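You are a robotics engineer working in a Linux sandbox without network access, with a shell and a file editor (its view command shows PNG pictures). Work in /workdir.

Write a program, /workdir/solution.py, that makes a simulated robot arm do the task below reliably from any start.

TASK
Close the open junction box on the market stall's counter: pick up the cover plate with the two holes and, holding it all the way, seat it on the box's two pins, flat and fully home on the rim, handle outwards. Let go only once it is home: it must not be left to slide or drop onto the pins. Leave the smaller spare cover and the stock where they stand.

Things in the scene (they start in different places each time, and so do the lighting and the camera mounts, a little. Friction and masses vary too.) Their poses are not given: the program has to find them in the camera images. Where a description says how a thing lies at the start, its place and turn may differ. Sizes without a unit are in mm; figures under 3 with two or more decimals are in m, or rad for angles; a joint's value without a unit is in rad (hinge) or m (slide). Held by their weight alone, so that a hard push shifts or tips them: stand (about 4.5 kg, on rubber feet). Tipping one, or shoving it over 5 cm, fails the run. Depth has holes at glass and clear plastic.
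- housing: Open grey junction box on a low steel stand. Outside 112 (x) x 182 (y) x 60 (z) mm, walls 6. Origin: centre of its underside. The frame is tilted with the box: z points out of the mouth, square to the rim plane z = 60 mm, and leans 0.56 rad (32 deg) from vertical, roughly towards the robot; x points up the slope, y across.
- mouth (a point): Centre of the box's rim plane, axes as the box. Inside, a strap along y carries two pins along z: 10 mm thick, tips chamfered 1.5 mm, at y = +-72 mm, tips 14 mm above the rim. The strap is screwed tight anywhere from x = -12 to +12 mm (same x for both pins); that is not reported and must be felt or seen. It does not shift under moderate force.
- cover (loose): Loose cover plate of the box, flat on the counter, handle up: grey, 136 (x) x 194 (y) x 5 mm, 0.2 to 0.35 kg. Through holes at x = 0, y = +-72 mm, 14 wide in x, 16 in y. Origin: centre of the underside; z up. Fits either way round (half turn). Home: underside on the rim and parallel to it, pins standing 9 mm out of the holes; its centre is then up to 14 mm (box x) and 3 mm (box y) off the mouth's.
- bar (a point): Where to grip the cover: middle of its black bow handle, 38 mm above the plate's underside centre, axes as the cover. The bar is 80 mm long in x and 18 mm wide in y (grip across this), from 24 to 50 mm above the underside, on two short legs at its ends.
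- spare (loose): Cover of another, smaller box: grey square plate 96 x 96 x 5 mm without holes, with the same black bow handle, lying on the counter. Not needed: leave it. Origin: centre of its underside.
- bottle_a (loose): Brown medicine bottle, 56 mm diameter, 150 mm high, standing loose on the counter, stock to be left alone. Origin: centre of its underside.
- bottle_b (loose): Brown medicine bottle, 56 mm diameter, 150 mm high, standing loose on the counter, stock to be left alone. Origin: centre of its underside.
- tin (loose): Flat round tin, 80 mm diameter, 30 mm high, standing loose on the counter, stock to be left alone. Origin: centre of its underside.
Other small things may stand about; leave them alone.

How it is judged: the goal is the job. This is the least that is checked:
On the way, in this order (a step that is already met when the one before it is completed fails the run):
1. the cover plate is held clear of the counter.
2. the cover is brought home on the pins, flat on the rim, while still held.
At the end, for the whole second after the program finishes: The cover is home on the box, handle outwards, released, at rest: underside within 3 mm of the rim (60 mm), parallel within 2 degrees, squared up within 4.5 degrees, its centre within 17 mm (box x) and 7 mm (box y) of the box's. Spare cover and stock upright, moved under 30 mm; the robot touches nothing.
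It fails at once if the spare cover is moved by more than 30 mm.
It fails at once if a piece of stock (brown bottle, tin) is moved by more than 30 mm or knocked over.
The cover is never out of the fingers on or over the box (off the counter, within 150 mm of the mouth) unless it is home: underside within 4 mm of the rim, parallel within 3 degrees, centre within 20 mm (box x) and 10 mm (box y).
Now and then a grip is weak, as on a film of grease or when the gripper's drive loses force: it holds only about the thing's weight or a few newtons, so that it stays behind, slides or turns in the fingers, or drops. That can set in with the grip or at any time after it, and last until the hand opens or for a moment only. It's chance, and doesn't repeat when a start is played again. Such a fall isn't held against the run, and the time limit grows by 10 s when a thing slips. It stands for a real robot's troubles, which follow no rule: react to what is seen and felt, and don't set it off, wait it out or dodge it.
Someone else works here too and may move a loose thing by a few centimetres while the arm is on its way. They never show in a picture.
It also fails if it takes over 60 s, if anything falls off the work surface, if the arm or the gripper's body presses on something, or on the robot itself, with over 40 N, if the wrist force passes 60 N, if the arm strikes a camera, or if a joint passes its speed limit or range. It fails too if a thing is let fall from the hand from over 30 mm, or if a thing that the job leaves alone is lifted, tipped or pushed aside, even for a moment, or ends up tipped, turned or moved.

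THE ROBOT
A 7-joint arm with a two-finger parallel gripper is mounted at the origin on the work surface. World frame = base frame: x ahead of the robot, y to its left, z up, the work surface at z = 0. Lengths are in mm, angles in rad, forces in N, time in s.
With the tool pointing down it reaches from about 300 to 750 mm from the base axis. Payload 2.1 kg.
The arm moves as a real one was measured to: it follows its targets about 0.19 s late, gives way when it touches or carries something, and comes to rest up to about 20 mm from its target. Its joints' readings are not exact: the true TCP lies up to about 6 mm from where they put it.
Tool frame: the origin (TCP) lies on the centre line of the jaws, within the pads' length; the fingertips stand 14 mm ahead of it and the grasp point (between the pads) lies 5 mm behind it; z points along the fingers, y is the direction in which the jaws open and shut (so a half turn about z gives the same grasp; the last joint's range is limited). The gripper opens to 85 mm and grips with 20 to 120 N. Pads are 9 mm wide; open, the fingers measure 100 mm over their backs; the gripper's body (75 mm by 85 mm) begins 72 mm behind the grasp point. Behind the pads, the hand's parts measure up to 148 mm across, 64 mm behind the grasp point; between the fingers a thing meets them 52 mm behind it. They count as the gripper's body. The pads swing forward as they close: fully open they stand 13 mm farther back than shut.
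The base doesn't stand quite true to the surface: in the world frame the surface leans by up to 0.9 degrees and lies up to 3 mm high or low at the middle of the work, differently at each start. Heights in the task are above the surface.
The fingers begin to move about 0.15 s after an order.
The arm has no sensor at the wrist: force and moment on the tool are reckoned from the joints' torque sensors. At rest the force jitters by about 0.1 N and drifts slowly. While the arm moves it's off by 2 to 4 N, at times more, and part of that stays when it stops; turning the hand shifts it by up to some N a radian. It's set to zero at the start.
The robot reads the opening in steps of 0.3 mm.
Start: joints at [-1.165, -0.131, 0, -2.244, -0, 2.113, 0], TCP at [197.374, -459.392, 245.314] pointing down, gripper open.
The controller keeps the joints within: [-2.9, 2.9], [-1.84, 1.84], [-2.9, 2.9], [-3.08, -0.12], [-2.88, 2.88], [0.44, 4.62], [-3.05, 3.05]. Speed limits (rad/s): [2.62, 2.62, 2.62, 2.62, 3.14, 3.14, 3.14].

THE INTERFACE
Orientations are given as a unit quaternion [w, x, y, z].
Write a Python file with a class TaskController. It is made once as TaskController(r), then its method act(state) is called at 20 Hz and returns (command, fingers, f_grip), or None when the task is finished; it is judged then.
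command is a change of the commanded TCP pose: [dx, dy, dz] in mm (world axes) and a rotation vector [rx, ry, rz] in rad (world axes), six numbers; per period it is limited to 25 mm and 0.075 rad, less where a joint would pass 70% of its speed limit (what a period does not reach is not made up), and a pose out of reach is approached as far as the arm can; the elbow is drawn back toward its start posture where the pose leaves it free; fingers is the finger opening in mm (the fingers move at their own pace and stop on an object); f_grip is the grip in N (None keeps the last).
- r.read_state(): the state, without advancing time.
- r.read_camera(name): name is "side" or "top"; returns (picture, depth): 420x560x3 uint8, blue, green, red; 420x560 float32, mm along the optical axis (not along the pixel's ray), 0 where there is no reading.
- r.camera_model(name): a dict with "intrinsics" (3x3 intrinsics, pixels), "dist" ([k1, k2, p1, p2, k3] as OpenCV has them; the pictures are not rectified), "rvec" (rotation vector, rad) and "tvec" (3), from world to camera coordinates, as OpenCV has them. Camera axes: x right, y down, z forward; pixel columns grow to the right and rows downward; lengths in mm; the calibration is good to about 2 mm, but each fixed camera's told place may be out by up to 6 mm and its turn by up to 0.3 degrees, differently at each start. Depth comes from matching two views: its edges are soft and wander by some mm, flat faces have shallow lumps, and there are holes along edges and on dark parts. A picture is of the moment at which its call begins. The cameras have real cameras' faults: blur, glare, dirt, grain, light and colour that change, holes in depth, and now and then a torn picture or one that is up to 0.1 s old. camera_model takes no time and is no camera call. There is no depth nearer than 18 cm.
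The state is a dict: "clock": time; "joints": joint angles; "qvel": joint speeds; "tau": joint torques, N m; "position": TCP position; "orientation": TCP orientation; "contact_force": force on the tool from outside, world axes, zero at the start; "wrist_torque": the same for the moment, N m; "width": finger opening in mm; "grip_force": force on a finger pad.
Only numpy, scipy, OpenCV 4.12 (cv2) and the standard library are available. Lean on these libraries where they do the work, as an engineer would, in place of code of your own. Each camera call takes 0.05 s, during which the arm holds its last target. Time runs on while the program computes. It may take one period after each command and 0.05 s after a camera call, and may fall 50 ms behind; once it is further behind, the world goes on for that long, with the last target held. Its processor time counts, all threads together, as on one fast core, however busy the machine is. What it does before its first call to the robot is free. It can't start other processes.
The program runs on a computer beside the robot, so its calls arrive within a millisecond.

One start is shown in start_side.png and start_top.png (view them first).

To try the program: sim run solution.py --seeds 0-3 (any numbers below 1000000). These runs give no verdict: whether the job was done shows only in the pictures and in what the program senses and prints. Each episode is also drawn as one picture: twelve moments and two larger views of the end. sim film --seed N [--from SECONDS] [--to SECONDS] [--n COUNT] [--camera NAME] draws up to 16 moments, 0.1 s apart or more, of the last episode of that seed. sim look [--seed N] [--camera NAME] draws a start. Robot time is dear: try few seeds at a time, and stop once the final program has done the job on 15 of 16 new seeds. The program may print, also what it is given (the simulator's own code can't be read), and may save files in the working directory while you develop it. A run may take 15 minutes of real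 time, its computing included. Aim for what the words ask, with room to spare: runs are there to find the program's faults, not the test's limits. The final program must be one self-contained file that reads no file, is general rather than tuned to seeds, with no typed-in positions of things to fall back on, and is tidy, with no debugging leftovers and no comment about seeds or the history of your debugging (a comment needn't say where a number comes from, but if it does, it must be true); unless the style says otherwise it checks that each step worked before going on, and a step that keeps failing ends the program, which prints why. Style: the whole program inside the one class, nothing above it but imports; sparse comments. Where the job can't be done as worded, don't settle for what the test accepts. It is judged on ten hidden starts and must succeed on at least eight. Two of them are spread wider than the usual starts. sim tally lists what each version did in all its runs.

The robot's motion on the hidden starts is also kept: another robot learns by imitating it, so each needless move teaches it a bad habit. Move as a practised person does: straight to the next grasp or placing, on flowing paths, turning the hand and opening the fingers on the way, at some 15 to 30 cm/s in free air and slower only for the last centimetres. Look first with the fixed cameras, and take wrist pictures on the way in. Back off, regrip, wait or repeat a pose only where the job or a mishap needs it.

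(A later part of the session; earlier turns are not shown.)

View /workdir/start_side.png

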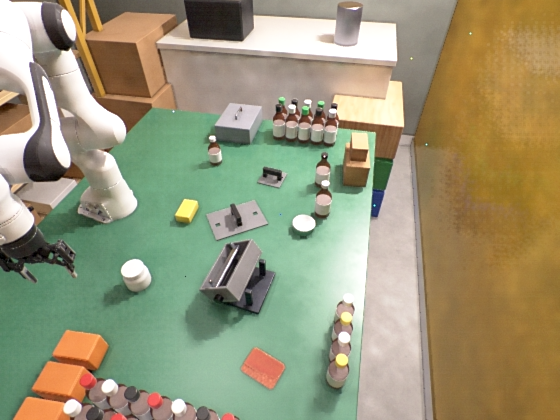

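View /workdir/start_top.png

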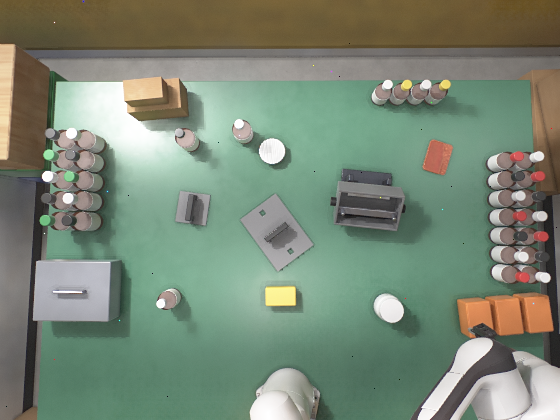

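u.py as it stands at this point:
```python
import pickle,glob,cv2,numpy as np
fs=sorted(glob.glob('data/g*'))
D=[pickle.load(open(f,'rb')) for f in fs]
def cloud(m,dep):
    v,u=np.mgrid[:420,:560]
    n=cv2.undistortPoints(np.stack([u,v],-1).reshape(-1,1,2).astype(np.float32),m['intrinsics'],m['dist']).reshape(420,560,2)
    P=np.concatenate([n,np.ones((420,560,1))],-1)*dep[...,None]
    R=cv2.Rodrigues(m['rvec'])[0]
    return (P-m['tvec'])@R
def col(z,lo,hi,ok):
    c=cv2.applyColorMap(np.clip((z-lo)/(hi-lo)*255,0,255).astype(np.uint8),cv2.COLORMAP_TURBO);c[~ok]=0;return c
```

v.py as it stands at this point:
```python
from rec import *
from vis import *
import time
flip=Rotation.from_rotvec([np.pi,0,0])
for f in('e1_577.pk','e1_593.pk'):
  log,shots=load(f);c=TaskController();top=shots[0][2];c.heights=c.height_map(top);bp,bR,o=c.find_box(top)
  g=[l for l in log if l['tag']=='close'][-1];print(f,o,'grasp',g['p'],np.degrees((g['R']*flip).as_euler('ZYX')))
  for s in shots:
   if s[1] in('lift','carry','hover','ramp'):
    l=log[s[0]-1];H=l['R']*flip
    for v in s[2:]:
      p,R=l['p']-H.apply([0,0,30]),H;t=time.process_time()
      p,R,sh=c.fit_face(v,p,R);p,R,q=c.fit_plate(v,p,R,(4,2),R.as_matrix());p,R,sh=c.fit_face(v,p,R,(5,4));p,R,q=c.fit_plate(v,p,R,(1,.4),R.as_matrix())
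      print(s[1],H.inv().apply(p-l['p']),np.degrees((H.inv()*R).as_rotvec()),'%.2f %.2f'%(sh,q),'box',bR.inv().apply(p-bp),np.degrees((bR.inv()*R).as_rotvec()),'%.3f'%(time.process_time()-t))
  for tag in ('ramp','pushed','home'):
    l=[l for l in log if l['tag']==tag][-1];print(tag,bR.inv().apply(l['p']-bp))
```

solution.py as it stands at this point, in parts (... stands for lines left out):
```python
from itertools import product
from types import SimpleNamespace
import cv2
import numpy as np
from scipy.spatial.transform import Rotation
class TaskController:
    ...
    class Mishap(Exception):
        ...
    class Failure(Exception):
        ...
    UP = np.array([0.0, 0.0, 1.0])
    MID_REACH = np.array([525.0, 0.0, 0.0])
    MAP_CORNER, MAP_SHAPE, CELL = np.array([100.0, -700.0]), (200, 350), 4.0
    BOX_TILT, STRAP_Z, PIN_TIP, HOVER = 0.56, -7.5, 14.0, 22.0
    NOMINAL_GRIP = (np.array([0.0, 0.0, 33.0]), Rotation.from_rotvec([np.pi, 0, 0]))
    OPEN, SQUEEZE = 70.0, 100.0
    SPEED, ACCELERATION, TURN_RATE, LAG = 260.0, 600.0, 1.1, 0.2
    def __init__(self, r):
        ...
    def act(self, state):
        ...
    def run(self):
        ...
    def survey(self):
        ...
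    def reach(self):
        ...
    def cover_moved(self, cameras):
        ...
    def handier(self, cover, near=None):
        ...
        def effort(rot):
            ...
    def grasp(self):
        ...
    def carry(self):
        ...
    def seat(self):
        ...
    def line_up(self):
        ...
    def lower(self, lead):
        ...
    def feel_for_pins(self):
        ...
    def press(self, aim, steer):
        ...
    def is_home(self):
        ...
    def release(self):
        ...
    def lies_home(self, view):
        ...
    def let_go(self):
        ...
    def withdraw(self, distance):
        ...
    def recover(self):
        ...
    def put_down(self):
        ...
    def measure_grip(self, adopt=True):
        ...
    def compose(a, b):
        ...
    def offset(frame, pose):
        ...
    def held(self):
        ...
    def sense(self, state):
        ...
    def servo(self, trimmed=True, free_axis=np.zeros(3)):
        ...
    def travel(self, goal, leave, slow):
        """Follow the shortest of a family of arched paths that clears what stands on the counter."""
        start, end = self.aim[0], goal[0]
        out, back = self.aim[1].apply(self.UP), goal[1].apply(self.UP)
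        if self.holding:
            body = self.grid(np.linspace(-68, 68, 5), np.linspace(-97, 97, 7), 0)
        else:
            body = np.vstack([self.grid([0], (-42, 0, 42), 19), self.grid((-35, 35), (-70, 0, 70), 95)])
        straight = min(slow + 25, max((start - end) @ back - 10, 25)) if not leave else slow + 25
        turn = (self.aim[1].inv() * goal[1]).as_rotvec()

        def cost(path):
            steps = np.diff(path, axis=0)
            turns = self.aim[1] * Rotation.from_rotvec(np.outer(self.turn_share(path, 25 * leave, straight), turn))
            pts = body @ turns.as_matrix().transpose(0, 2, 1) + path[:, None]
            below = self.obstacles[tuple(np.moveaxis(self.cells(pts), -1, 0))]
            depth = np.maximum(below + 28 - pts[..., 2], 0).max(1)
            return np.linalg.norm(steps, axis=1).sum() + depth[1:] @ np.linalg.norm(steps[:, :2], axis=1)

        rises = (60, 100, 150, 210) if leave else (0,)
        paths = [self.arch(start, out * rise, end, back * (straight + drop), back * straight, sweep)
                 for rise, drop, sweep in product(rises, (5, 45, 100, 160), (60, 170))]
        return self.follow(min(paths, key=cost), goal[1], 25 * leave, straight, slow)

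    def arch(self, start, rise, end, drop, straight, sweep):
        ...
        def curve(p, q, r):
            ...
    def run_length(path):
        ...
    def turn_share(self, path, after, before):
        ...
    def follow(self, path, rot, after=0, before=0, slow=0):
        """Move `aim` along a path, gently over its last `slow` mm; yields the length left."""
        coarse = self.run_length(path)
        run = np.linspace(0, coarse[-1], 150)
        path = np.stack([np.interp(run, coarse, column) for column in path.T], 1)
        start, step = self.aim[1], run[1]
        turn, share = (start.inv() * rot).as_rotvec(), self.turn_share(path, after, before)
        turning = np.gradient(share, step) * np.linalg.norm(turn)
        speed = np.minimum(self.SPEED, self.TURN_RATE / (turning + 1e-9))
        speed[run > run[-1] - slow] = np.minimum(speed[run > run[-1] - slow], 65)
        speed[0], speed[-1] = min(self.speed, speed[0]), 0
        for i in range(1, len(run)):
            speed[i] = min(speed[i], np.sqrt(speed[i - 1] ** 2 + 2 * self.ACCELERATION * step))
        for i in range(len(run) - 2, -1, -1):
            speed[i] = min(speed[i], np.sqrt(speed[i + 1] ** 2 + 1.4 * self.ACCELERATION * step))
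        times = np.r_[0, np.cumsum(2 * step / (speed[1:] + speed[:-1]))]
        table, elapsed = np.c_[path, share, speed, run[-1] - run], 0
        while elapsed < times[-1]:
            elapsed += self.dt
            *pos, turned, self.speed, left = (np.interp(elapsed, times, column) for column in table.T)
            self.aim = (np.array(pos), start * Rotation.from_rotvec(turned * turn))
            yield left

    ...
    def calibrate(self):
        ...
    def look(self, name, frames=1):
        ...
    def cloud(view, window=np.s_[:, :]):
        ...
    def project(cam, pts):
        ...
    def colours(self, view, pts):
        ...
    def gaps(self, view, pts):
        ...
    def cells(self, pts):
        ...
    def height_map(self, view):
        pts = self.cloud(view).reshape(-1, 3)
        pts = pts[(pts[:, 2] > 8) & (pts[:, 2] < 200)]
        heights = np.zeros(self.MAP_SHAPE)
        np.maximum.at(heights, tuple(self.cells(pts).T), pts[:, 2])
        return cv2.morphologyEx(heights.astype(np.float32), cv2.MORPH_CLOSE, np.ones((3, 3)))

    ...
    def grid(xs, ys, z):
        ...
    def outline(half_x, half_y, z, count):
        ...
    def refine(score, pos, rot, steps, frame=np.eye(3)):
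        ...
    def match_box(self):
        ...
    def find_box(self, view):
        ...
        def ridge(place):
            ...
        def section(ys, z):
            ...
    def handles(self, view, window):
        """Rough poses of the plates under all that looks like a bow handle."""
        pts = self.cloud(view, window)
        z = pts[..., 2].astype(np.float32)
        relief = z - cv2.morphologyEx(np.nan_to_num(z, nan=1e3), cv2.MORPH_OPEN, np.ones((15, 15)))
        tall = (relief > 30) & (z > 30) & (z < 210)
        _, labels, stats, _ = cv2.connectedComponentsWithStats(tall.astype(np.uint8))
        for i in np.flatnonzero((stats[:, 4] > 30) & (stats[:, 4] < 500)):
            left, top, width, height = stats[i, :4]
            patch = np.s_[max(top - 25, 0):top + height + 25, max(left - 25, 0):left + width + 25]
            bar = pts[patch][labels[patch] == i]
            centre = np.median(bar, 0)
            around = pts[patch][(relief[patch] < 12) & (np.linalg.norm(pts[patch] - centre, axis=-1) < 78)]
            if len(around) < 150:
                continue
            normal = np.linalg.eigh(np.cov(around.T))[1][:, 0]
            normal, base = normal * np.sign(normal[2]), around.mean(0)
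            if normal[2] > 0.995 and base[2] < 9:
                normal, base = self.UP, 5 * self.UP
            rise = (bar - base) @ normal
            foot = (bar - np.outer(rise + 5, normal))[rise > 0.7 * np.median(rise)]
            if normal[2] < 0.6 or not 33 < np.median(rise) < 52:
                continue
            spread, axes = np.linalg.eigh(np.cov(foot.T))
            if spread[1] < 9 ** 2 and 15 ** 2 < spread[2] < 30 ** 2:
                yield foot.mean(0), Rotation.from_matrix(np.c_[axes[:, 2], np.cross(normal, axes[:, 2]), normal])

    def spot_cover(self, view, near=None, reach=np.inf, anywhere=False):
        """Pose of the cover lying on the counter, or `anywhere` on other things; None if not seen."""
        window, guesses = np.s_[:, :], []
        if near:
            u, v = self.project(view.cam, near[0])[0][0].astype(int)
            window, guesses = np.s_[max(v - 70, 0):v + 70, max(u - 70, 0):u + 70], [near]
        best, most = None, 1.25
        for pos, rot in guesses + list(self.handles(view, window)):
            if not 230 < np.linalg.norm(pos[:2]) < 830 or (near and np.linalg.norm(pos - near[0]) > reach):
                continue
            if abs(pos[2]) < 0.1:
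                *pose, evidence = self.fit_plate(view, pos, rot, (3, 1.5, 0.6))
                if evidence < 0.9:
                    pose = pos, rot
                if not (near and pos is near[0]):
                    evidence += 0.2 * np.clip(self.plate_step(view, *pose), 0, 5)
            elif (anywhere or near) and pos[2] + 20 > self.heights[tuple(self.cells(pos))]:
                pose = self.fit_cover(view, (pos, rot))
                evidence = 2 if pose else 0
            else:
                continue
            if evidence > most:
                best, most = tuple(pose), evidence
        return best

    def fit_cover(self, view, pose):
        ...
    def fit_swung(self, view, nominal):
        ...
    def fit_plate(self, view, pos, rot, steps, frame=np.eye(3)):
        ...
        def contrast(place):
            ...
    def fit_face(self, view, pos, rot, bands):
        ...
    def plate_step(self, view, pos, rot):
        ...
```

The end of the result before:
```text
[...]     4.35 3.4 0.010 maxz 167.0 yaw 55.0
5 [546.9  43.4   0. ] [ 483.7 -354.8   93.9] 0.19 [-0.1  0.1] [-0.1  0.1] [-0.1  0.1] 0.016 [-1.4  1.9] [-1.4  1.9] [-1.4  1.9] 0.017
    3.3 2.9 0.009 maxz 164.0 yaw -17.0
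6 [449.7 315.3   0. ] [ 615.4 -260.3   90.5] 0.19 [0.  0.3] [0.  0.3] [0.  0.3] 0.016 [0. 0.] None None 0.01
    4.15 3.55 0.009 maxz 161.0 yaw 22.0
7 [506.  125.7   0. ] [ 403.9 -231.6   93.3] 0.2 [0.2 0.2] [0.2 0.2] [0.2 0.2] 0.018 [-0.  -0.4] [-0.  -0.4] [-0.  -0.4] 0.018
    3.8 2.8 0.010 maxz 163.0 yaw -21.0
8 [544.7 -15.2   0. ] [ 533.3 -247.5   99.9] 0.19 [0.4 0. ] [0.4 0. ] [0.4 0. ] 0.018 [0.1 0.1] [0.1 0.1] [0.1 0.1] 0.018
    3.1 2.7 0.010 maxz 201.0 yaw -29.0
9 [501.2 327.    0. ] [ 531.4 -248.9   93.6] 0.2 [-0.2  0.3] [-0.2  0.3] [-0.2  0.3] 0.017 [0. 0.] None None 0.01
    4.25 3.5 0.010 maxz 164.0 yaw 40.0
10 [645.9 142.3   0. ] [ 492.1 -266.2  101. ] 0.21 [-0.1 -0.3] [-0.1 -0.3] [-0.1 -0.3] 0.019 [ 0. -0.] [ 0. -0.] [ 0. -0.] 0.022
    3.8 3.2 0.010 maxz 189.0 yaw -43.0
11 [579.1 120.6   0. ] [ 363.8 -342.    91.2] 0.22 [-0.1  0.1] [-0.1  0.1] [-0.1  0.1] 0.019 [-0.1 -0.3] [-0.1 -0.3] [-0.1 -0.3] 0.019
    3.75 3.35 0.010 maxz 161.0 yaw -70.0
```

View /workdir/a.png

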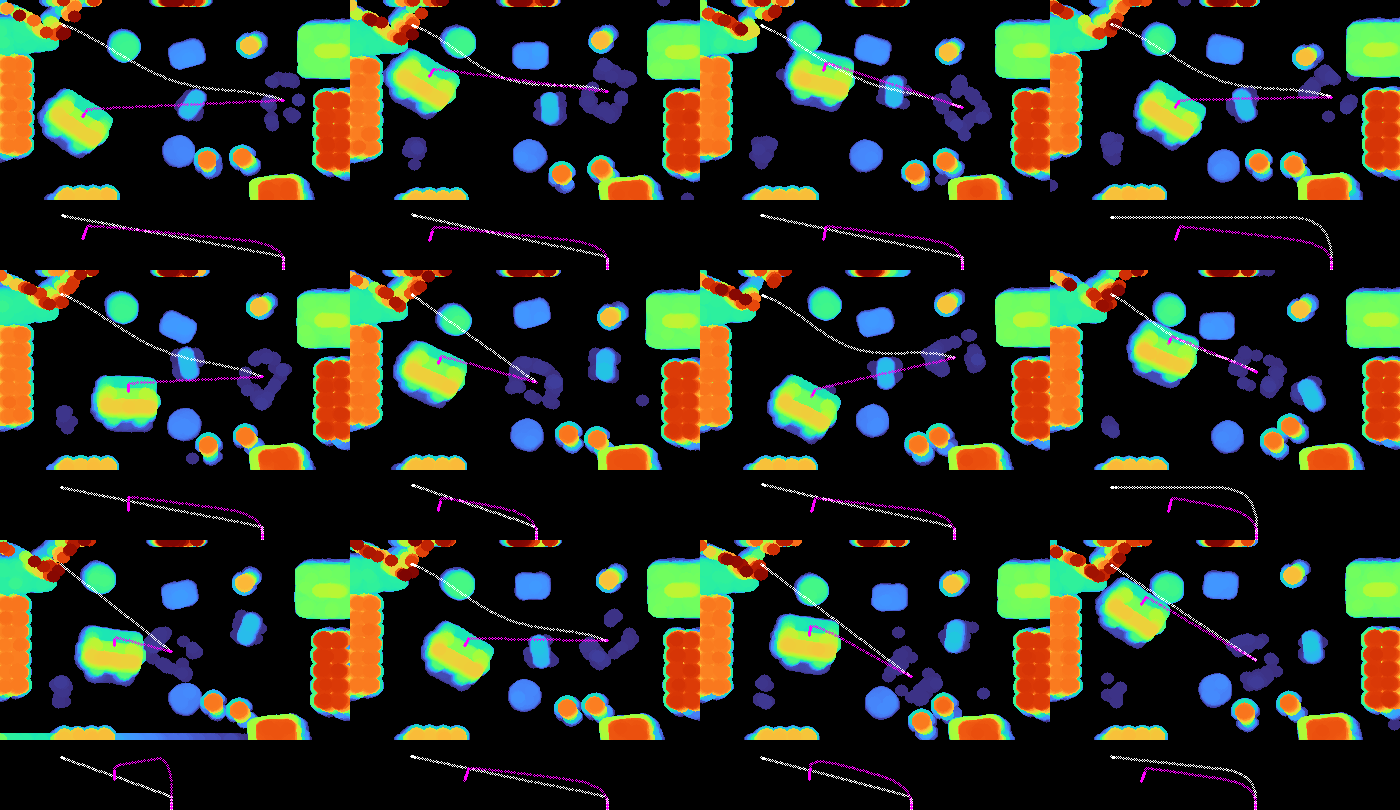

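```bash
cd /workdir; cat > v.py <<'E'
from u import *
exec(open('solution.py').read().replace("            if len(around) < 150:","            if np.linalg.norm(centre[:2]-self.cover[0][:2])<60: print('  n',stats[i,4],len(around),centre.round())\n            if len(around) < 150:").replace("            if spread[1] <","            if np.linalg.norm(centre[:2]-self.cover[0][:2])<60: print('  ',normal.round(2),np.median(rise).round(),np.sqrt(abs(spread)).round(1))\n            if spread[1] <"))
class R:
    def __init__(s,d): s.d=d;s.i=0
    def camera_model(s,n): return s.d[n+'_m']
    def read_camera(s,n): s.i+=1; return s.d[n][s.i%4]
ims=[]
for i,d in enumerate(D):
    c=TaskController(R(d));c.cover=(np.zeros(3),0);c.sense(d['st']);c.survey();print(i)
    v=c.look('side');list(c.handles(v,np.s_[:,:]))
    u,w=c.project(v.cam,c.cover[0])[0][0].astype(int);z=c.cloud(v)[w-35:w+35,u-35:u+35,2]
    ims.append(cv2.resize(col(np.nan_to_num(z),-10,60,np.isfinite(z)),None,fx=4,fy=4,interpolation=0))
cv2.imwrite('a.png',np.vstack([np.hstack(ims[:6]),np.hstack(ims[6:])]))
E
python3 v.py
```

View /workdir/a.png

```text
0
  n 55 386 [501. 423.  43.]
   [0. 0. 1.] 38.0 [ 0.   5.2 26.5]
1
  n 63 300 [469. 332.  42.]
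   [0. 0. 1.] 37.0 [ 0.   8.3 20.9]
2
  n 82 376 [529. 340.  43.]
   [0. 0. 1.] 38.0 [ 0.   6.  26.3]
3
  n 70 314 [489. 416.  43.]
   [0. 0. 1.] 38.0 [ 0.   7.8 24.8]
4
  n 103 331 [528. 347.  42.]
   [0. 0. 1.] 37.0 [ 0.   8.7 25. ]
5
  n 135 601 [543.  45.  42.]
   [0. 0. 1.] 37.0 [ 0.   8.2 24.9]
6
  n 108 348 [449. 312.  40.]
   [0. 0. 1.] 35.0 [ 0.   9.5 23.1]
7
  n 90 457 [500. 124.  43.]
   [0. 0. 1.] 38.0 [ 0.   7.9 20.4]
8
  n 135 597 [549. -20.  44.]
   [0. 0. 1.] 39.0 [ 0.   6.8 24.9]
9
  n 95 364 [506. 326.  43.]
   [0. 0. 1.] 38.0 [ 0.   8.8 23.4]
10
  n 112 576 [649. 134.  43.]
   [0. 0. 1.] 38.0 [ 0.   7.  24.3]
11
  n 87 576 [583. 112.  45.]
   [0. 0. 1.] 40.0 [ 0.   4.8 27.2]
```

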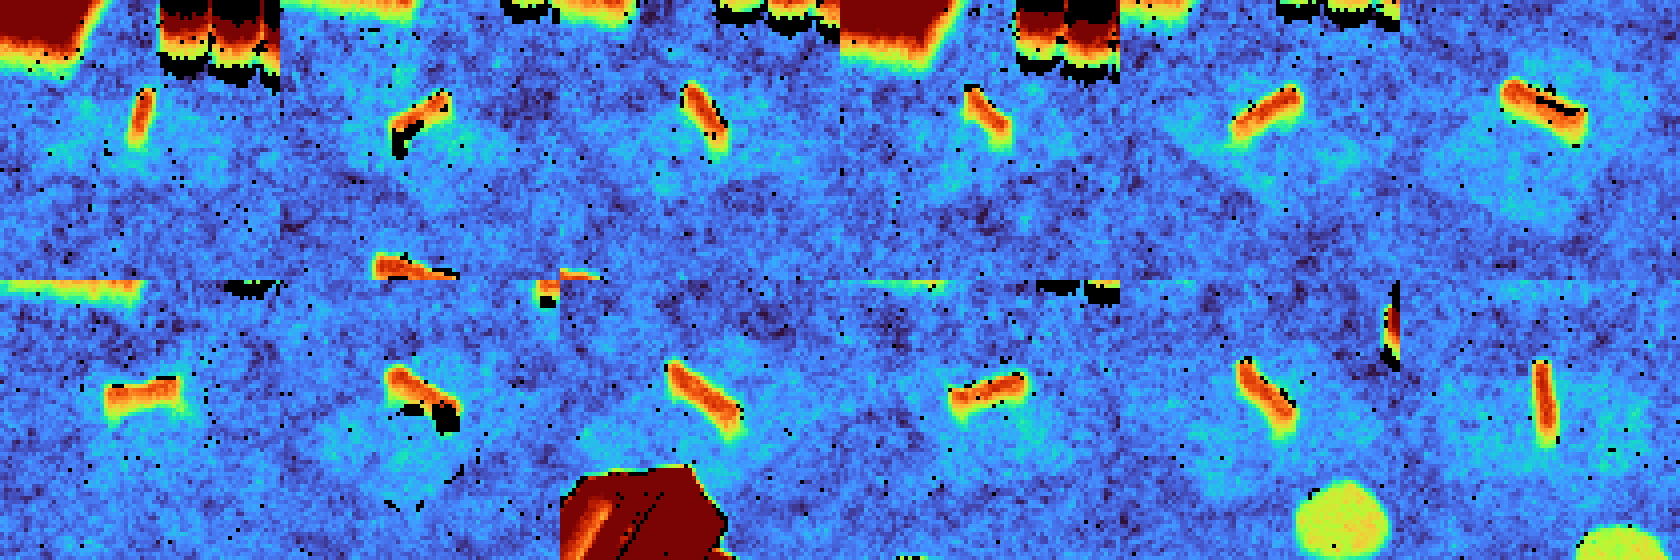

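```bash
cd /workdir; python3 - <<'E'
s=open('solution.py').read()
def rep(a,b):
    global s
    assert a in s,a
    s=s.replace(a,b)
rep("spread[1] < 9 ** 2","spread[1] < 13 ** 2");rep("33 < np.median(rise) < 52","29 < np.median(rise) < 54")
rep("(3, 1.5, 0.6))","(4, 1.8, 0.7))")
rep("(5, 45, 100, 160), (60, 170)","(45, 80, 125, 180), (70, 170)")
rep("straight = min(slow + 25, max((start - end) @ back - 10, 25)) if not leave else slow + 25","straight = slow + 15\n        room = np.inf if leave else max((start - end) @ back - straight, 5)")
rep("back * (straight + drop)","back * (straight + min(drop, room))")
rep("""        pts = self.cloud(view).reshape(-1, 3)
        pts = pts[(pts[:, 2] > 8) & (pts[:, 2] < 200)]""","""        pts = self.cloud(view)
        arm = cv2.dilate((pts[..., 2] > 220).astype(np.uint8), np.ones((9, 9)))
        pts = pts[(pts[..., 2] > 10) & (arm == 0)]""")
rep("""        speed = np.minimum(self.SPEED, self.TURN_RATE / (turning + 1e-9))
""","""        bend = np.linalg.norm(np.gradient(np.gradient(path, step, axis=0), step, axis=0), axis=1)
        speed = np.minimum(self.TURN_RATE / (turning + 1e-9), np.sqrt(1.6 * self.ACCELERATION / (bend + 1e-9)))
        speed = np.clip(speed, 15, self.SPEED)
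""")
rep("run = np.linspace(0, coarse[-1], 150)","run = np.linspace(0, coarse[-1], int(coarse[-1] / 7) + 8)")
open('solution.py','w').write(s)
E
python3 t.py
cat > wrap.txt <<'E'

_Base=TaskController
class TaskController(_Base):
    def __init__(s,r):
        super().__init__(r);s.log=[];s.ph=None;s.shots=[]
        np.set_printoptions(precision=1,suppress=True,linewidth=200)
    def stack(s):
        g=s.job;n=[]
        while g is not None and hasattr(g,'gi_code'): n.append(g.gi_code.co_name);g=g.gi_yieldfrom
        return '/'.join(n[1:])
    def look(s,name,frames=1):
        v=super().look(name,frames)
        if len(s.shots)<70: s.shots.append((s.state['clock'],name,s.ph,v.image.astype(np.uint8),v.depth.astype(np.float16),s.tool,s.grip))
        return v
    def fit_cover(s,view,pose):
        o=super().fit_cover(view,pose)
        if hasattr(s,'seat_pose'):
            f=lambda a:'%s %s'%(a[0],np.degrees(a[1]))
            if VERB: print('   fit %.2f'%s.state['clock'],o and (f(s.offset(s.compose(s.tool,s.NOMINAL_GRIP),o)),f(s.offset(s.seat_pose,o))))
        return o
    def cover_moved(s,c):
        a=s.cover;o=super().cover_moved(c)
        if o: print('   moved %.2f'%s.state['clock'],s.cover[0]-a[0],'dist',s.held()[0]-a[0])
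        return o
    def act(s,st):
        import pickle,os
        try: o=super().act(st)
        except Exception:
            import traceback;traceback.print_exc();o=None
        ph=s.stack()
        if hasattr(s,'aim'):
            a=s.offset(s.seat_pose,s.held());F=s.seat_pose[1].inv().apply(s.force)
            s.log.append(dict(st,ph=ph,aim=s.aim,held=s.held(),trim=s.trim.copy(),rel=a,F=F,cmd=o,grip=s.grip))
            if ph!=s.ph:
                if 'seat' in ph or 'release' in ph or not ph: print('%.2f %s'%(st['clock'],ph),a[0],np.degrees(a[1]),'F',F,'w %.1f'%st['width'])
                else: print('%.2f %s'%(st['clock'],ph),s.held()[0],'err',s.held()[0]-s.aim[0],'w %.1f g %.0f'%(st['width'],st['grip_force']))
        s.ph=ph
        if o is None and hasattr(s,'aim'):
            os.makedirs('logs',exist_ok=True);f='logs/%d_%d.pk'%tuple(s.seat_pose[0][:2]);print(f)
            pickle.dump((s.log,s.shots[:1]+s.shots[1:][-44:],s.cams,s.seat_pose),open(f,'wb'))
        return o
E
cat > dev.sh <<'E'
#!/bin/bash
# usage: dev.sh seeds verbose [extra]
(cat solution.py; echo "VERB=${2:-0}"; cat wrap.txt; [ -n "$3" ] && cat $3) > dev.py
sim run dev.py --seeds $1
E
chmod +x dev.sh; ./dev.sh 0-1 1
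```

```text
0 [499.2 434.    0. ] [ 572.6 -377.5  101.8] 0.31 [ 0.2 -0.2] [ 0.2 -0.2] [ 0.2 -0.2] 0.016 [-0.2  0.5] [-0.2  0.5] [-0.2  0.5] 0.018
    4.6 4.45 0.010 maxz 187.0 yaw -81.0
1 [464.8 329.    0. ] [ 412.2 -389.5   97.2] 0.2 [ 0.  -0.3] [ 0.  -0.3] [ 0.  -0.3] 0.016 [0.1 0.2] [0.1 0.2] [0.1 0.2] 0.017
    4.2 4.1 0.009 maxz 182.0 yaw 63.0
2 [528.4 346.7   0. ] [ 391.5 -210.2   99.7] 0.19 [-0.1  0.3] [-0.1  0.3] [-0.1  0.3] 0.015 [-0.1  0.2] [-0.1  0.2] [-0.1  0.2] 0.017
    4.3 3.65 0.009 maxz 182.0 yaw -52.0
3 [486.8 423.8   0. ] [ 537.1 -206.2   98.5] 0.2 [-0.2 -0. ] [-0.2 -0. ] [-0.2 -0. ] 0.017 [0.1 0.4] [0.1 0.4] [0.1 0.4] 0.019
    4.55 3.75 0.009 maxz 182.0 yaw -44.0
4 [525.7 346.4   0. ] [ 596.4 -189.3   97.1] 0.19 [0.  0.1] [0.  0.1] [0.  0.1] 0.016 [ 0.3 -0.1] [ 0.3 -0.1] [ 0.3 -0.1] 0.019
    4.3 3.5 0.010 maxz 179.0 yaw 55.0
5 [546.9  43.3   0. ] [ 483.7 -354.8   93.9] 0.19 [0.1 0.4] [0.1 0.4] [0.1 0.4] 0.016 [-1.4  1.9] [-1.4  1.9] [-1.4  1.9] 0.017
    3.35 2.95 0.009 maxz 174.0 yaw -17.0
6 [449.5 315.5   0. ] [ 615.5 -260.3   90.5] 0.21 [-0.1 -0.4] [-0.1 -0.4] [-0.1 -0.4] 0.016 [ 0.6 -0.6] [ 0.6 -0.6] [ 0.6 -0.6] 0.017
    4.15 3.6 0.010 maxz 174.0 yaw 22.0
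7 [505.9 125.9   0. ] [ 403.9 -231.4   93.3] 0.2 [ 0.  -0.4] [ 0.  -0.4] [ 0.  -0.4] 0.018 [-0.2 -0.1] [-0.2 -0.1] [-0.2 -0.1] 0.02
    3.55 2.9 0.010 maxz 172.0 yaw -21.0
8 [544.5 -15.1   0. ] [ 533.1 -247.5   99.9] 0.2 [0.5 0. ] [0.5 0. ] [0.5 0. ] 0.018 [ 0.6 -0.3] [ 0.6 -0.3] [ 0.6 -0.3] 0.019
    3.2 2.8 0.010 maxz 206.0 yaw -29.0
9 [501.  327.1   0. ] [ 531.5 -249.    93.7] 0.21 [0.  0.3] [0.  0.3] [0.  0.3] 0.017 [-0.1 -0.3] [-0.1 -0.3] [-0.1 -0.3] 0.018
    4.3 3.55 0.009 maxz 176.0 yaw 39.0
10 [646.  142.2   0. ] [ 492.1 -266.2  101. ] 0.2 [-0.3 -0.3] [-0.3 -0.3] [-0.3 -0.3] 0.018 [-0.3  0.6] [-0.3  0.6] [-0.3  0.6] 0.019
    3.9 3.2 0.010 maxz 181.0 yaw -44.0
11 [579.  120.4   0. ] [ 363.8 -342.2   91.2] 0.2 [-0.1 -0.3] [-0.1 -0.3] [-0.1 -0.3] 0.017 [-0.3  0.2] [-0.3  0.2] [-0.3  0.2] 0.02
    3.7 3.4 0.009 maxz 173.0 yaw -70.0
seed 0: stopped at 60.00 s: out of time (60.0 s, 0.13 s of it while the program computed)
  peaks (forces smoothed over 0.04 s; joint_speed as a share of its limit): {'wrist_N': 7.45, 'joint_speed': 0.64}
  printed:
    0.00 reach [ 196.2 -455.7  213.6] err [-0.7 -2.1  0.3] w 85.3 g 0
    4.88 grasp [506.8 439.2 -11.6] err [  7.5   5.4 -11.6] w 69.9 g 0
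    5.88 carry [497.2 430.4   5.1] err [-2.1 -3.4  2.9] w 14.6 g 99
       fit 6.83 ('[-4.  -1.4 -6.5] [-0.5 -1.2 -0. ]', '[-386.8  585.5  255.5] [-12.9  27.3 -43.3]')
       fit 7.33 ('[-4.6  0.  -4.7] [-0.2  0.8 -0. ]', '[-325.9  447.7  225.7] [-12.   25.8 -36.2]')
       fit 7.83 ('[-5.   2.  -4.2] [-0.8  0.4  0. ]', '[-247.6  357.2  198.6] [ -7.7  17.5 -25.9]')
       fit 8.28 ('[-4.   3.6 -3.9] [-0.5  0.3  0.5]', '[-179.4  262.9  177. ] [ -4.8  11.2 -16. ]')
       fit 8.73 ('[-3.4  5.4 -4.1] [0.1 0.2 0.4]', '[-118.5  169.4  153.2] [-1.7  5.7 -7.6]')
       fit 8.93 ('[-2.6  5.6 -3.7] [-0.4  0.3  0.6]', '[-90.8 127.2 147.9] [-1.5  3.7 -4.5]')
       fit 9.13 ('[-3.   6.4 -3.7] [0.6 0.2 0. ]', '[-68.8  91.  140.7] [ 0.4  1.7 -2.3]')
       fit 9.33 ('[-2.9  6.4 -4.3] [ 0.7 -0.6  0.1]', '[-40.4  46.2 126.5] [ 1.5 -0.  -1.1]')
       fit 9.53 ('[-3.6  7.3 -4. ] [ 0.4  0.6 -0.4]', '[-17.8  15.5 108.4] [ 1.5  0.8 -1.2]')
       fit 9.73 ('[-3.6  7.3 -3.6] [ 0.7  0.1 -0.5]', '[-3.6  7.5 87.2] [ 1.7 -0.  -0.7]')
       fit 9.93 ('[-4.   8.4 -3.6] [ 0.7 -0.4 -0.2]', '[ 0.  15.2 59.2] [ 0.6 -0.8  0.5]')
       fit 10.13 ('[-4.5  8.1 -4.1] [ 0.5 -0.4 -0.4]', '[-6.3 17.3 31.5] [-0.8 -0.5  0.6]')
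       fit 10.33 ('[-4.6  8.6 -3.5] [ 1.3  0.2 -0.3]', '[-10.7  12.6  16.5] [-0.5  0.6  0.3]')
    10.33 seat/line_up [-9.8 11.4 16.2] [-1.   0.2  0.3] F [-5.7 -0.4  4.4] w 14.6
       fit 10.43 ('[-4.3  8.1 -3.3] [ 0.5 -0.4 -0.1]', '[-8.  11.7 17.1] [-1.  -0.2  0.5]')
       fit 10.68 ('[-4.7  8.1 -3.9] [ 0.5 -0.1 -0.3]', '[-3.4  5.4 16.7] [-0.9 -0.3 -0.3]')
       fit 10.93 ('[-4.   8.1 -3.9] [ 0.6 -0.1 -0.3]', '[ 1.4  2.3 20.1] [-0.4 -0.7 -0.7]')
       fit 11.18 ('[-4.5  8.1 -3.9] [ 0.5  0.2 -0.3]', '[ 3.   1.7 23.4] [-0.1 -0.3 -0.4]')
       fit 11.43 ('[-4.1  8.5 -3.7] [ 0.6  0.3 -0.6]', '[ 1.8  1.1 24.1] [ 0.3  0.3 -0. ]')
       fit 11.68 ('[-3.7  8.5 -3.7] [ 0.5  0.3 -0.3]', '[ 1.1  0.5 23.4] [0.2 0.5 0.9]')
       fit 11.93 ('[-3.5  8.5 -3.7] [ 0.6 -0.5 -0.1]', '[ 1.3  1.  23.1] [ 0.4 -0.3  0.9]')
    12.03 seat/lower [ 0.5  1.4 22.8] [0.4 0.5 0.4] F [-5.3 -1.6 -6. ] w 14.6
       fit 13.33 ('[-3.6  7.9 -3.7] [ 0.4  0.3 -0.1]', '[-1.4  2.  14.5] [-0.3  0.1  0.3]')
    13.33 seat/feel_for_pins [-1.7  2.6 14.4] [-0.1 -0.1 -0. ] F [-4.1 -2.2 -3.5] w 14.6
    26.2 s: the holes did not find the pins
    26.18 recover/put_down [ 550.1 -362.2  162.9] err [ 1.  -0.7 -1.9] w 14.6 g 99
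    31.03 recover/let_go [507.7 435.4   1.2] err [0. 0. 0.] w 14.6 g 100
    31.58 recover/withdraw [486.3 460.6  10.3] err [ 0.1 -0.  -1.9] w 50.5 g 0
    32.63 reach [485.7 462.7 117.2] err [ 1.9  1.9 14.9] w 69.9 g 0
    34.23 grasp [481.4 455.5 -16.4] err [ -2.4  -2.4 -16.4] w 69.9 g 0
    35.63 carry [482.9 460.3   0.2] err [-1.   2.4 -2. ] w 15.0 g 99
       fit 36.53 ('[ 2.4 -1.4 -0.9] [ 0.2  0.1 -0.3]', '[-430.8  638.5  318.7] [-12.3  29.5 -44.1]')
       fit 36.98 ('[ 2.4 -0.6 -1.1] [-0.2  0.1  0. ]', '[-361.1  597.9  369. ] [-11.4  27.3 -39.3]')
       fit 37.43 ('[ 1.6  0.4 -0.1] [-0.1  0.1  0.6]', '[-309.   503.4  311.4] [-10.5  21.8 -31.8]')
       fit 37.93 ('[2.  2.6 0.5] [0.2 0.5 0.9]', '[-240.7  393.3  278.7] [ -6.1  16.6 -23.1]')
       fit 38.43 ('[1.4 4.  0.8] [-0.1  0.1  0.6]', '[-176.8  289.9  232.1] [ -4.   10.5 -14.3]')
       fit 38.93 ('[2.  5.6 1.3] [0.  1.  0.3]', '[-110.6  187.8  191.8] [-1.5  6.  -6.9]')
       fit 39.43 ('[3.6 6.6 1.4] [ 0.2 -0.2  0.6]', '[-53.9  86.4 157. ] [ 0.7  0.9 -0.7]')
       fit 39.63 ('[3.  7.  1.3] [0.6 0.3 0. ]', '[-32.1  48.5 137. ] [ 0.9  0.9 -0.5]')
       fit 39.83 ('[3.  7.5 1.6] [ 0.7  0.4 -0.1]', '[-14.7  28.9 115. ] [ 1.6  1.  -0.5]')
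       fit 40.03 ('[3.  7.7 1.6] [ 1.  -0.2  0.3]', '[-7.5 24.1 90.4] [1.7 0.  0.3]')
       fit 40.23 ('[2.4 7.7 1.5] [ 1.1  0.2 -0.1]', '[-11.4  28.2  63.8] [ 0.7 -0.1  0.7]')
       fit 40.43 ('[2.4 8.4 1.6] [ 1.  -0.1  0.3]', '[-19.3  27.8  39.6] [-0.4 -0.1  1.1]')
       fit 40.63 ('[1.6 8.2 1.9] [0.9 0.4 0. ]', '[-21.5  24.2  25.3] [-0.7  0.5  0.4]')
    40.63 seat/line_up [-20.3  23.6  25. ] [-0.7  0.4  0.4] F [-5.  -0.8 -3.2] w 15.0
       fit 40.73 ('[1.8 8.1 2. ] [ 0.7 -0.   0.4]', '[-19.4  22.8  23. ] [-0.8  0.1  0.5]')
       fit 40.98 ('[1.4 7.6 1.5] [0.7 0.  0.3]', '[-12.2  21.4  23.3] [-0.6 -0.5 -0.1]')
       fit 41.23 ('[1.5 8.  1.8] [ 0.9 -0.2  0. ]', '[-7.1 20.5 25.6] [-0.3 -1.1 -0.5]')
       fit 41.48 ('[1.6 8.1 1.7] [ 1.1 -0.7 -0.1]', '[-4.  17.5 28. ] [-0.  -1.7 -0.2]')
       fit 41.73 ('[1.6 8.1 1.7] [ 0.9  0.2 -0.2]', '[-6.5 15.  28.5] [-0.  -0.1  0.1]')
       fit 41.98 ('[1.6 8.1 1.7] [0.8 0.4 0. ]', '[-8.6 14.3 27.9] [0.1 0.5 0.2]')
       fit 42.23 ('[2.  8.1 2. ] [0.9 0.  0. ]', '[-8.2 15.1 27.8] [0.2 0.2 0. ]')
       fit 42.48 ('[1.6 7.7 1.7] [ 0.9 -0.2 -0. ]', '[-8.5 15.2 27.3] [ 0.2  0.  -0.1]')
       fit 42.73 ('[1.6 7.7 1.2] [ 1.1 -0.4 -0. ]', '[-8.4 15.2 26.5] [ 0.3 -0.2 -0. ]')
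       fit 42.98 ('[2.  8.  2.1] [0.8 0.1 0. ]', '[-8.4 15.5 27.1] [-0.1  0.4 -0. ]')
       fit 43.23 ('[1.6 8.1 1.4] [ 1.  -0.2 -0. ]', '[-9.9 15.4 26.1] [ 0.1  0.2 -0. ]')
       fit 43.48 ('[1.6 7.7 1.2] [ 0.9 -0.5 -0. ]', '[-10.   14.9  26.6] [ 0.  -0.1 -0. ]')
       fit 43.73 ('[1.6 7.7 1.4] [ 0.9 -0.1 -0. ]', '[-9.2 15.4 27.7] [-0.1  0.2  0. ]')
       fit 43.98 ('[1.6 7.7 1.6] [0.7 0.3 0. ]', '[-9.2 16.1 28.1] [-0.2  0.6 -0. ]')
       fit 44.23 ('[2.  7.7 1.8] [0.6 0.2 0. ]', '[-9.2 16.2 28.1] [-0.3  0.5 -0. ]')
       fit 44.48 ('[2.  7.7 1.7] [0.8 0.1 0. ]', '[-9.2 16.1 27.9] [-0.1  0.3 -0. ]')
       fit 44.73 ('[1.6 7.7 1.7] [ 1.1  0.  -0.3]', '[-9.2 16.3 27.9] [ 0.3  0.  -0.3]')
       fit 44.98 ('[2.  7.7 2. ] [ 0.8 -0.  -0. ]', '[-8.9 16.3 28.1] [ 0.  -0.2  0. ]')
    45.1 s: the cover could not be lined up with the pins
    45.08 recover/put_down [ 563.  -351.1  120.6] err [ 2.1 -1.4 -3.7] w 15.0 g 98
    49.83 recover/let_go [503.4 437.8   1.5] err [0. 0. 0.] w 15.0 g 99
    50.38 recover/withdraw [477.9 480.6  12.5] err [ 0.1  0.  -1.9] w 50.8 g 0
    51.43 reach [476.8 488.2 115.4] err [ 1.5  8.5 10.8] w 69.9 g 0
    53.03 grasp [478.7 469.2  -6.2] err [-0.1  1.2 -6.2] w 69.9 g 0
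    54.58 carry [477.7 475.    1.1] err [-1.1  7.1 -1.1] w 15.0 g 100
       fit 55.48 ('[ 6.  -1.4 -1.7] [-0.3  1.1 -0.3]', '[-441.5  650.1  322.7] [-11.6  31.1 -40.7]')
       fit 55.93 ('[ 7.  -0.4 -1.9] [-0.  -0.1 -0.3]', '[-368.6  607.4  374.9] [-10.3  27.  -35.7]')
       fit 56.43 ('[ 5.6  1.  -1.4] [-0.5 -0.8  0.4]', '[-310.7  502.6  309.4] [ -9.9  21.  -28. ]')
       fit 56.93 ('[ 6.   2.6 -0.4] [-0.2  0.4  0.6]', '[-241.1  393.7  280.1] [ -5.7  16.5 -20.4]')
       fit 57.43 ('[5.6 4.  0. ] [-0.2  0.4  0.4]', '[-176.3  291.7  231.9] [ -3.7  10.6 -12.6]')
       fit 57.93 ('[7.  5.6 0.6] [0.2 1.  0.3]', '[-108.5  190.   192.8] [-1.   5.9 -5.9]')
       fit 58.13 ('[7.4 6.  0.4] [-0.1  0.3  0.9]', '[-86.2 149.8 182.3] [-0.8  3.6 -3.5]')
       fit 58.33 ('[6.8 6.3 0.5] [-0.3  0.6  0.2]', '[-67.3 114.3 168.9] [-0.1  2.2 -2. ]')
       fit 58.53 ('[7.8 6.8 0.2] [0.2 0.1 0.7]', '[-48.2  71.9 148.3] [ 0.6  0.3 -0.2]')
       fit 58.73 ('[6.7 6.7 0.4] [0.6 0.5 0. ]', '[-28.6  32.7 124.5] [ 1.4  0.4 -0.7]')
       fit 58.93 ('[7.4 7.2 0.5] [ 0.6 -0.3  0. ]', '[-16.5  21.  101.3] [ 1.5 -0.4 -0.5]')
       fit 59.13 ('[6.9 7.6 0.7] [ 0.6 -0.1  0.2]', '[-14.5  27.2  81.7] [ 1.2 -0.5  0.4]')
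       fit 59.33 ('[6.4 7.3 0.4] [ 0.4 -0.4 -0.2]', '[-19.7  30.2  59.8] [ 0.3 -0.9  0.5]')
       fit 59.53 ('[6.3 7.7 0.5] [ 0.5  0.4 -0.2]', '[-24.1  26.1  41.6] [-0.7  0.5  0.5]')
    59.68 seat/line_up [-23.   24.6  33.6] [-0.8  0.3  0.4] F [-5.7  0.2 -5.1] w 15.0
       fit 59.73 ('[6.7 7.9 0.5] [ 0.6 -1.   0.3]', '[-22.4  25.1  32. ] [-0.7 -0.7  0.6]')
seed 1: ran (15.97 s, 0.17 s of it while the program computed)
  peaks (forces smoothed over 0.04 s; joint_speed as a share of its limit): {'wrist_N': 19.07, 'joint_speed': 0.53}
  printed:
    0.00 reach [ 193.8 -457.7  205.6] err [-0.9 -2.   0.3] w 85.3 g 0
    4.58 grasp [532.7 350.3 -10.8] err [  7.    3.7 -10.8] w 69.9 g 0
    5.62 carry [523.2 342.2   5.3] err [-2.4 -4.4  3.1] w 14.3 g 99
       fit 6.53 ('[ 5.   8.  -6.3] [-0.6 -0.3 -0.4]', '[-54.3 489.1  44.8] [13.7 25.9 50.1]')
       fit 7.03 ('[ 3.4  7.6 -6.2] [-0.   0.8 -0.6]', '[-54.5 331.9  72.7] [ 9.7 21.  34.9]')
       fit 7.53 ('[ 1.   7.4 -5.8] [-0.2  0.8 -0.4]', '[-35.3 217.2  85.5] [ 4.9  9.8 17. ]')
       fit 7.72 ('[ 0.6  7.  -5.9] [ 0.4  0.3 -0.3]', '[-23.5 169.3  94.2] [ 3.7  6.2 10.5]')
       fit 7.92 ('[-0.3 17.2 -6.5] [0.4 0.8 0.4]', '[-16.5 132.2  99.1] [2.1 3.9 5.1]')
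       fit 8.12 ('[ 0.   7.1 -5.5] [ 0.2  1.1 -0.3]', '[-13.1  59.4 104.6] [0.4 1.7 0.4]')
       fit 8.32 ('[ 0.4  7.2 -5.3] [ 0.2  0.2 -0.3]', '[-10.8   8.4 107.1] [ 0.5 -1.3 -1.6]')
       fit 8.53 ('[ 1.4  7.8 -5.4] [ 0.4 -0.2 -0. ]', '[-4.3 -8.3 90.3] [ 1.6 -2.9 -1.8]')
       fit 8.72 ('[ 1.4  7.8 -5.3] [ 0.7 -0.4 -0.3]', '[ 1.8 -5.  62.6] [ 0.7 -2.5 -0.7]')
       fit 8.93 ('[ 0.4  8.7 -5.4] [ 0.6 -0.1 -0.6]', '[ 6.6  1.2 35.3] [-1.2 -0.5  0.6]')
       fit 9.12 ('[ 1.   9.2 -5.5] [ 0.5  0.6 -0.3]', '[ 4.3  3.  13.9] [-1.9  1.6  1.4]')
    9.12 seat/line_up [ 4.   1.6 14.1] [-1.9  1.   1.4] F [-0.5  2.8  0.4] w 14.3
       fit 9.22 ('[ 0.1  9.2 -5.6] [ 0.5  0.4 -0.9]', '[-0.3 -0.   8.9] [-1.6  1.8  0.4]')
       fit 9.47 ('[ 0.4  9.6 -5.1] [ 0.4  0.7 -0.9]', '[-1.9 -2.7  7.9] [-0.7  2.  -0.3]')
       fit 9.72 ('[ 0.4  9.1 -6.1] [ 0.3  0.3 -0.3]', '[ 2.2 -2.9 13.9] [ 0.1  0.6 -0. ]')
       fit 9.97 ('[ 1.   8.8 -5.6] [ 0.2  0.1 -0.6]', '[ 3.8 -1.9 24.2] [ 0.9 -0.7 -0.4]')
       fit 10.22 ('[ 1.   8.8 -5.5] [ 0.4 -0.4 -0.6]', '[ 2.8  3.1 27.7] [ 1.1 -1.5 -0.2]')
       fit 10.47 ('[ 0.   8.7 -5.3] [-0.2  0.6 -0.6]', '[-0.4  5.4 26.2] [ 0.  -0.4  0.1]')
       fit 10.72 ('[ 0.4  8.8 -5.9] [ 0.5 -0.1 -0.9]', '[-0.5  3.1 25.6] [ 0.5 -1.1  0.1]')
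       fit 10.97 ('[ 1.   8.8 -5.4] [ 0.1  0.4 -0.4]', '[-1.8 -0.3 24.9] [-0.2  0.   0.6]')
       fit 11.22 ('[ 0.9  8.8 -5.8] [ 0.2  0.2 -0.4]', '[-3.3  0.2 22.3] [-0.1  0.4  0.3]')
       fit 11.47 ('[-0.1  8.8 -5.6] [ 0.5  0.3 -0.6]', '[-2.9  0.9 21.2] [ 0.2  0.4 -0.1]')
    11.57 seat/lower [-1.2  0.5 21.2] [-0.   0.3 -0.1] F [ 0.3  3.7 -2.5] w 14.3
       fit 13.03 ('[ 0.   8.8 -5.3] [ 0.6  0.7 -0.6]', '[ 1.1 -1.   2.4] [ 0.2 -0.2 -0. ]')
    13.03 release/let_go [ 1.5 -1.   2.1] [-0.2 -0.7 -0. ] F [-4.3  7.5 21.5] w 14.3
    13.62 release/withdraw [-2.8 -8.2  8.1] [-0.2 -0.8  0.5] F [2.1 4.9 1.7] w 50.1
       fit 14.57 ('[ -3.1   5.6 -95. ] [ 0.   1.6 -0.3]', '[-2.  -0.   2.6] [ 0.1 -0.1 -0. ]')
    The cover is home.
    14.57  [-1.5 -5.7 97.7] [ 0.1 -1.6  0.3] F [1.3 5.1 1.1] w 69.9
    logs/596_-188.pk
seed 0 drawn, picture: /workdir/pics/film_16_0.png
seed 1 drawn, picture: /workdir/pics/film_16_1.png
2 run
```

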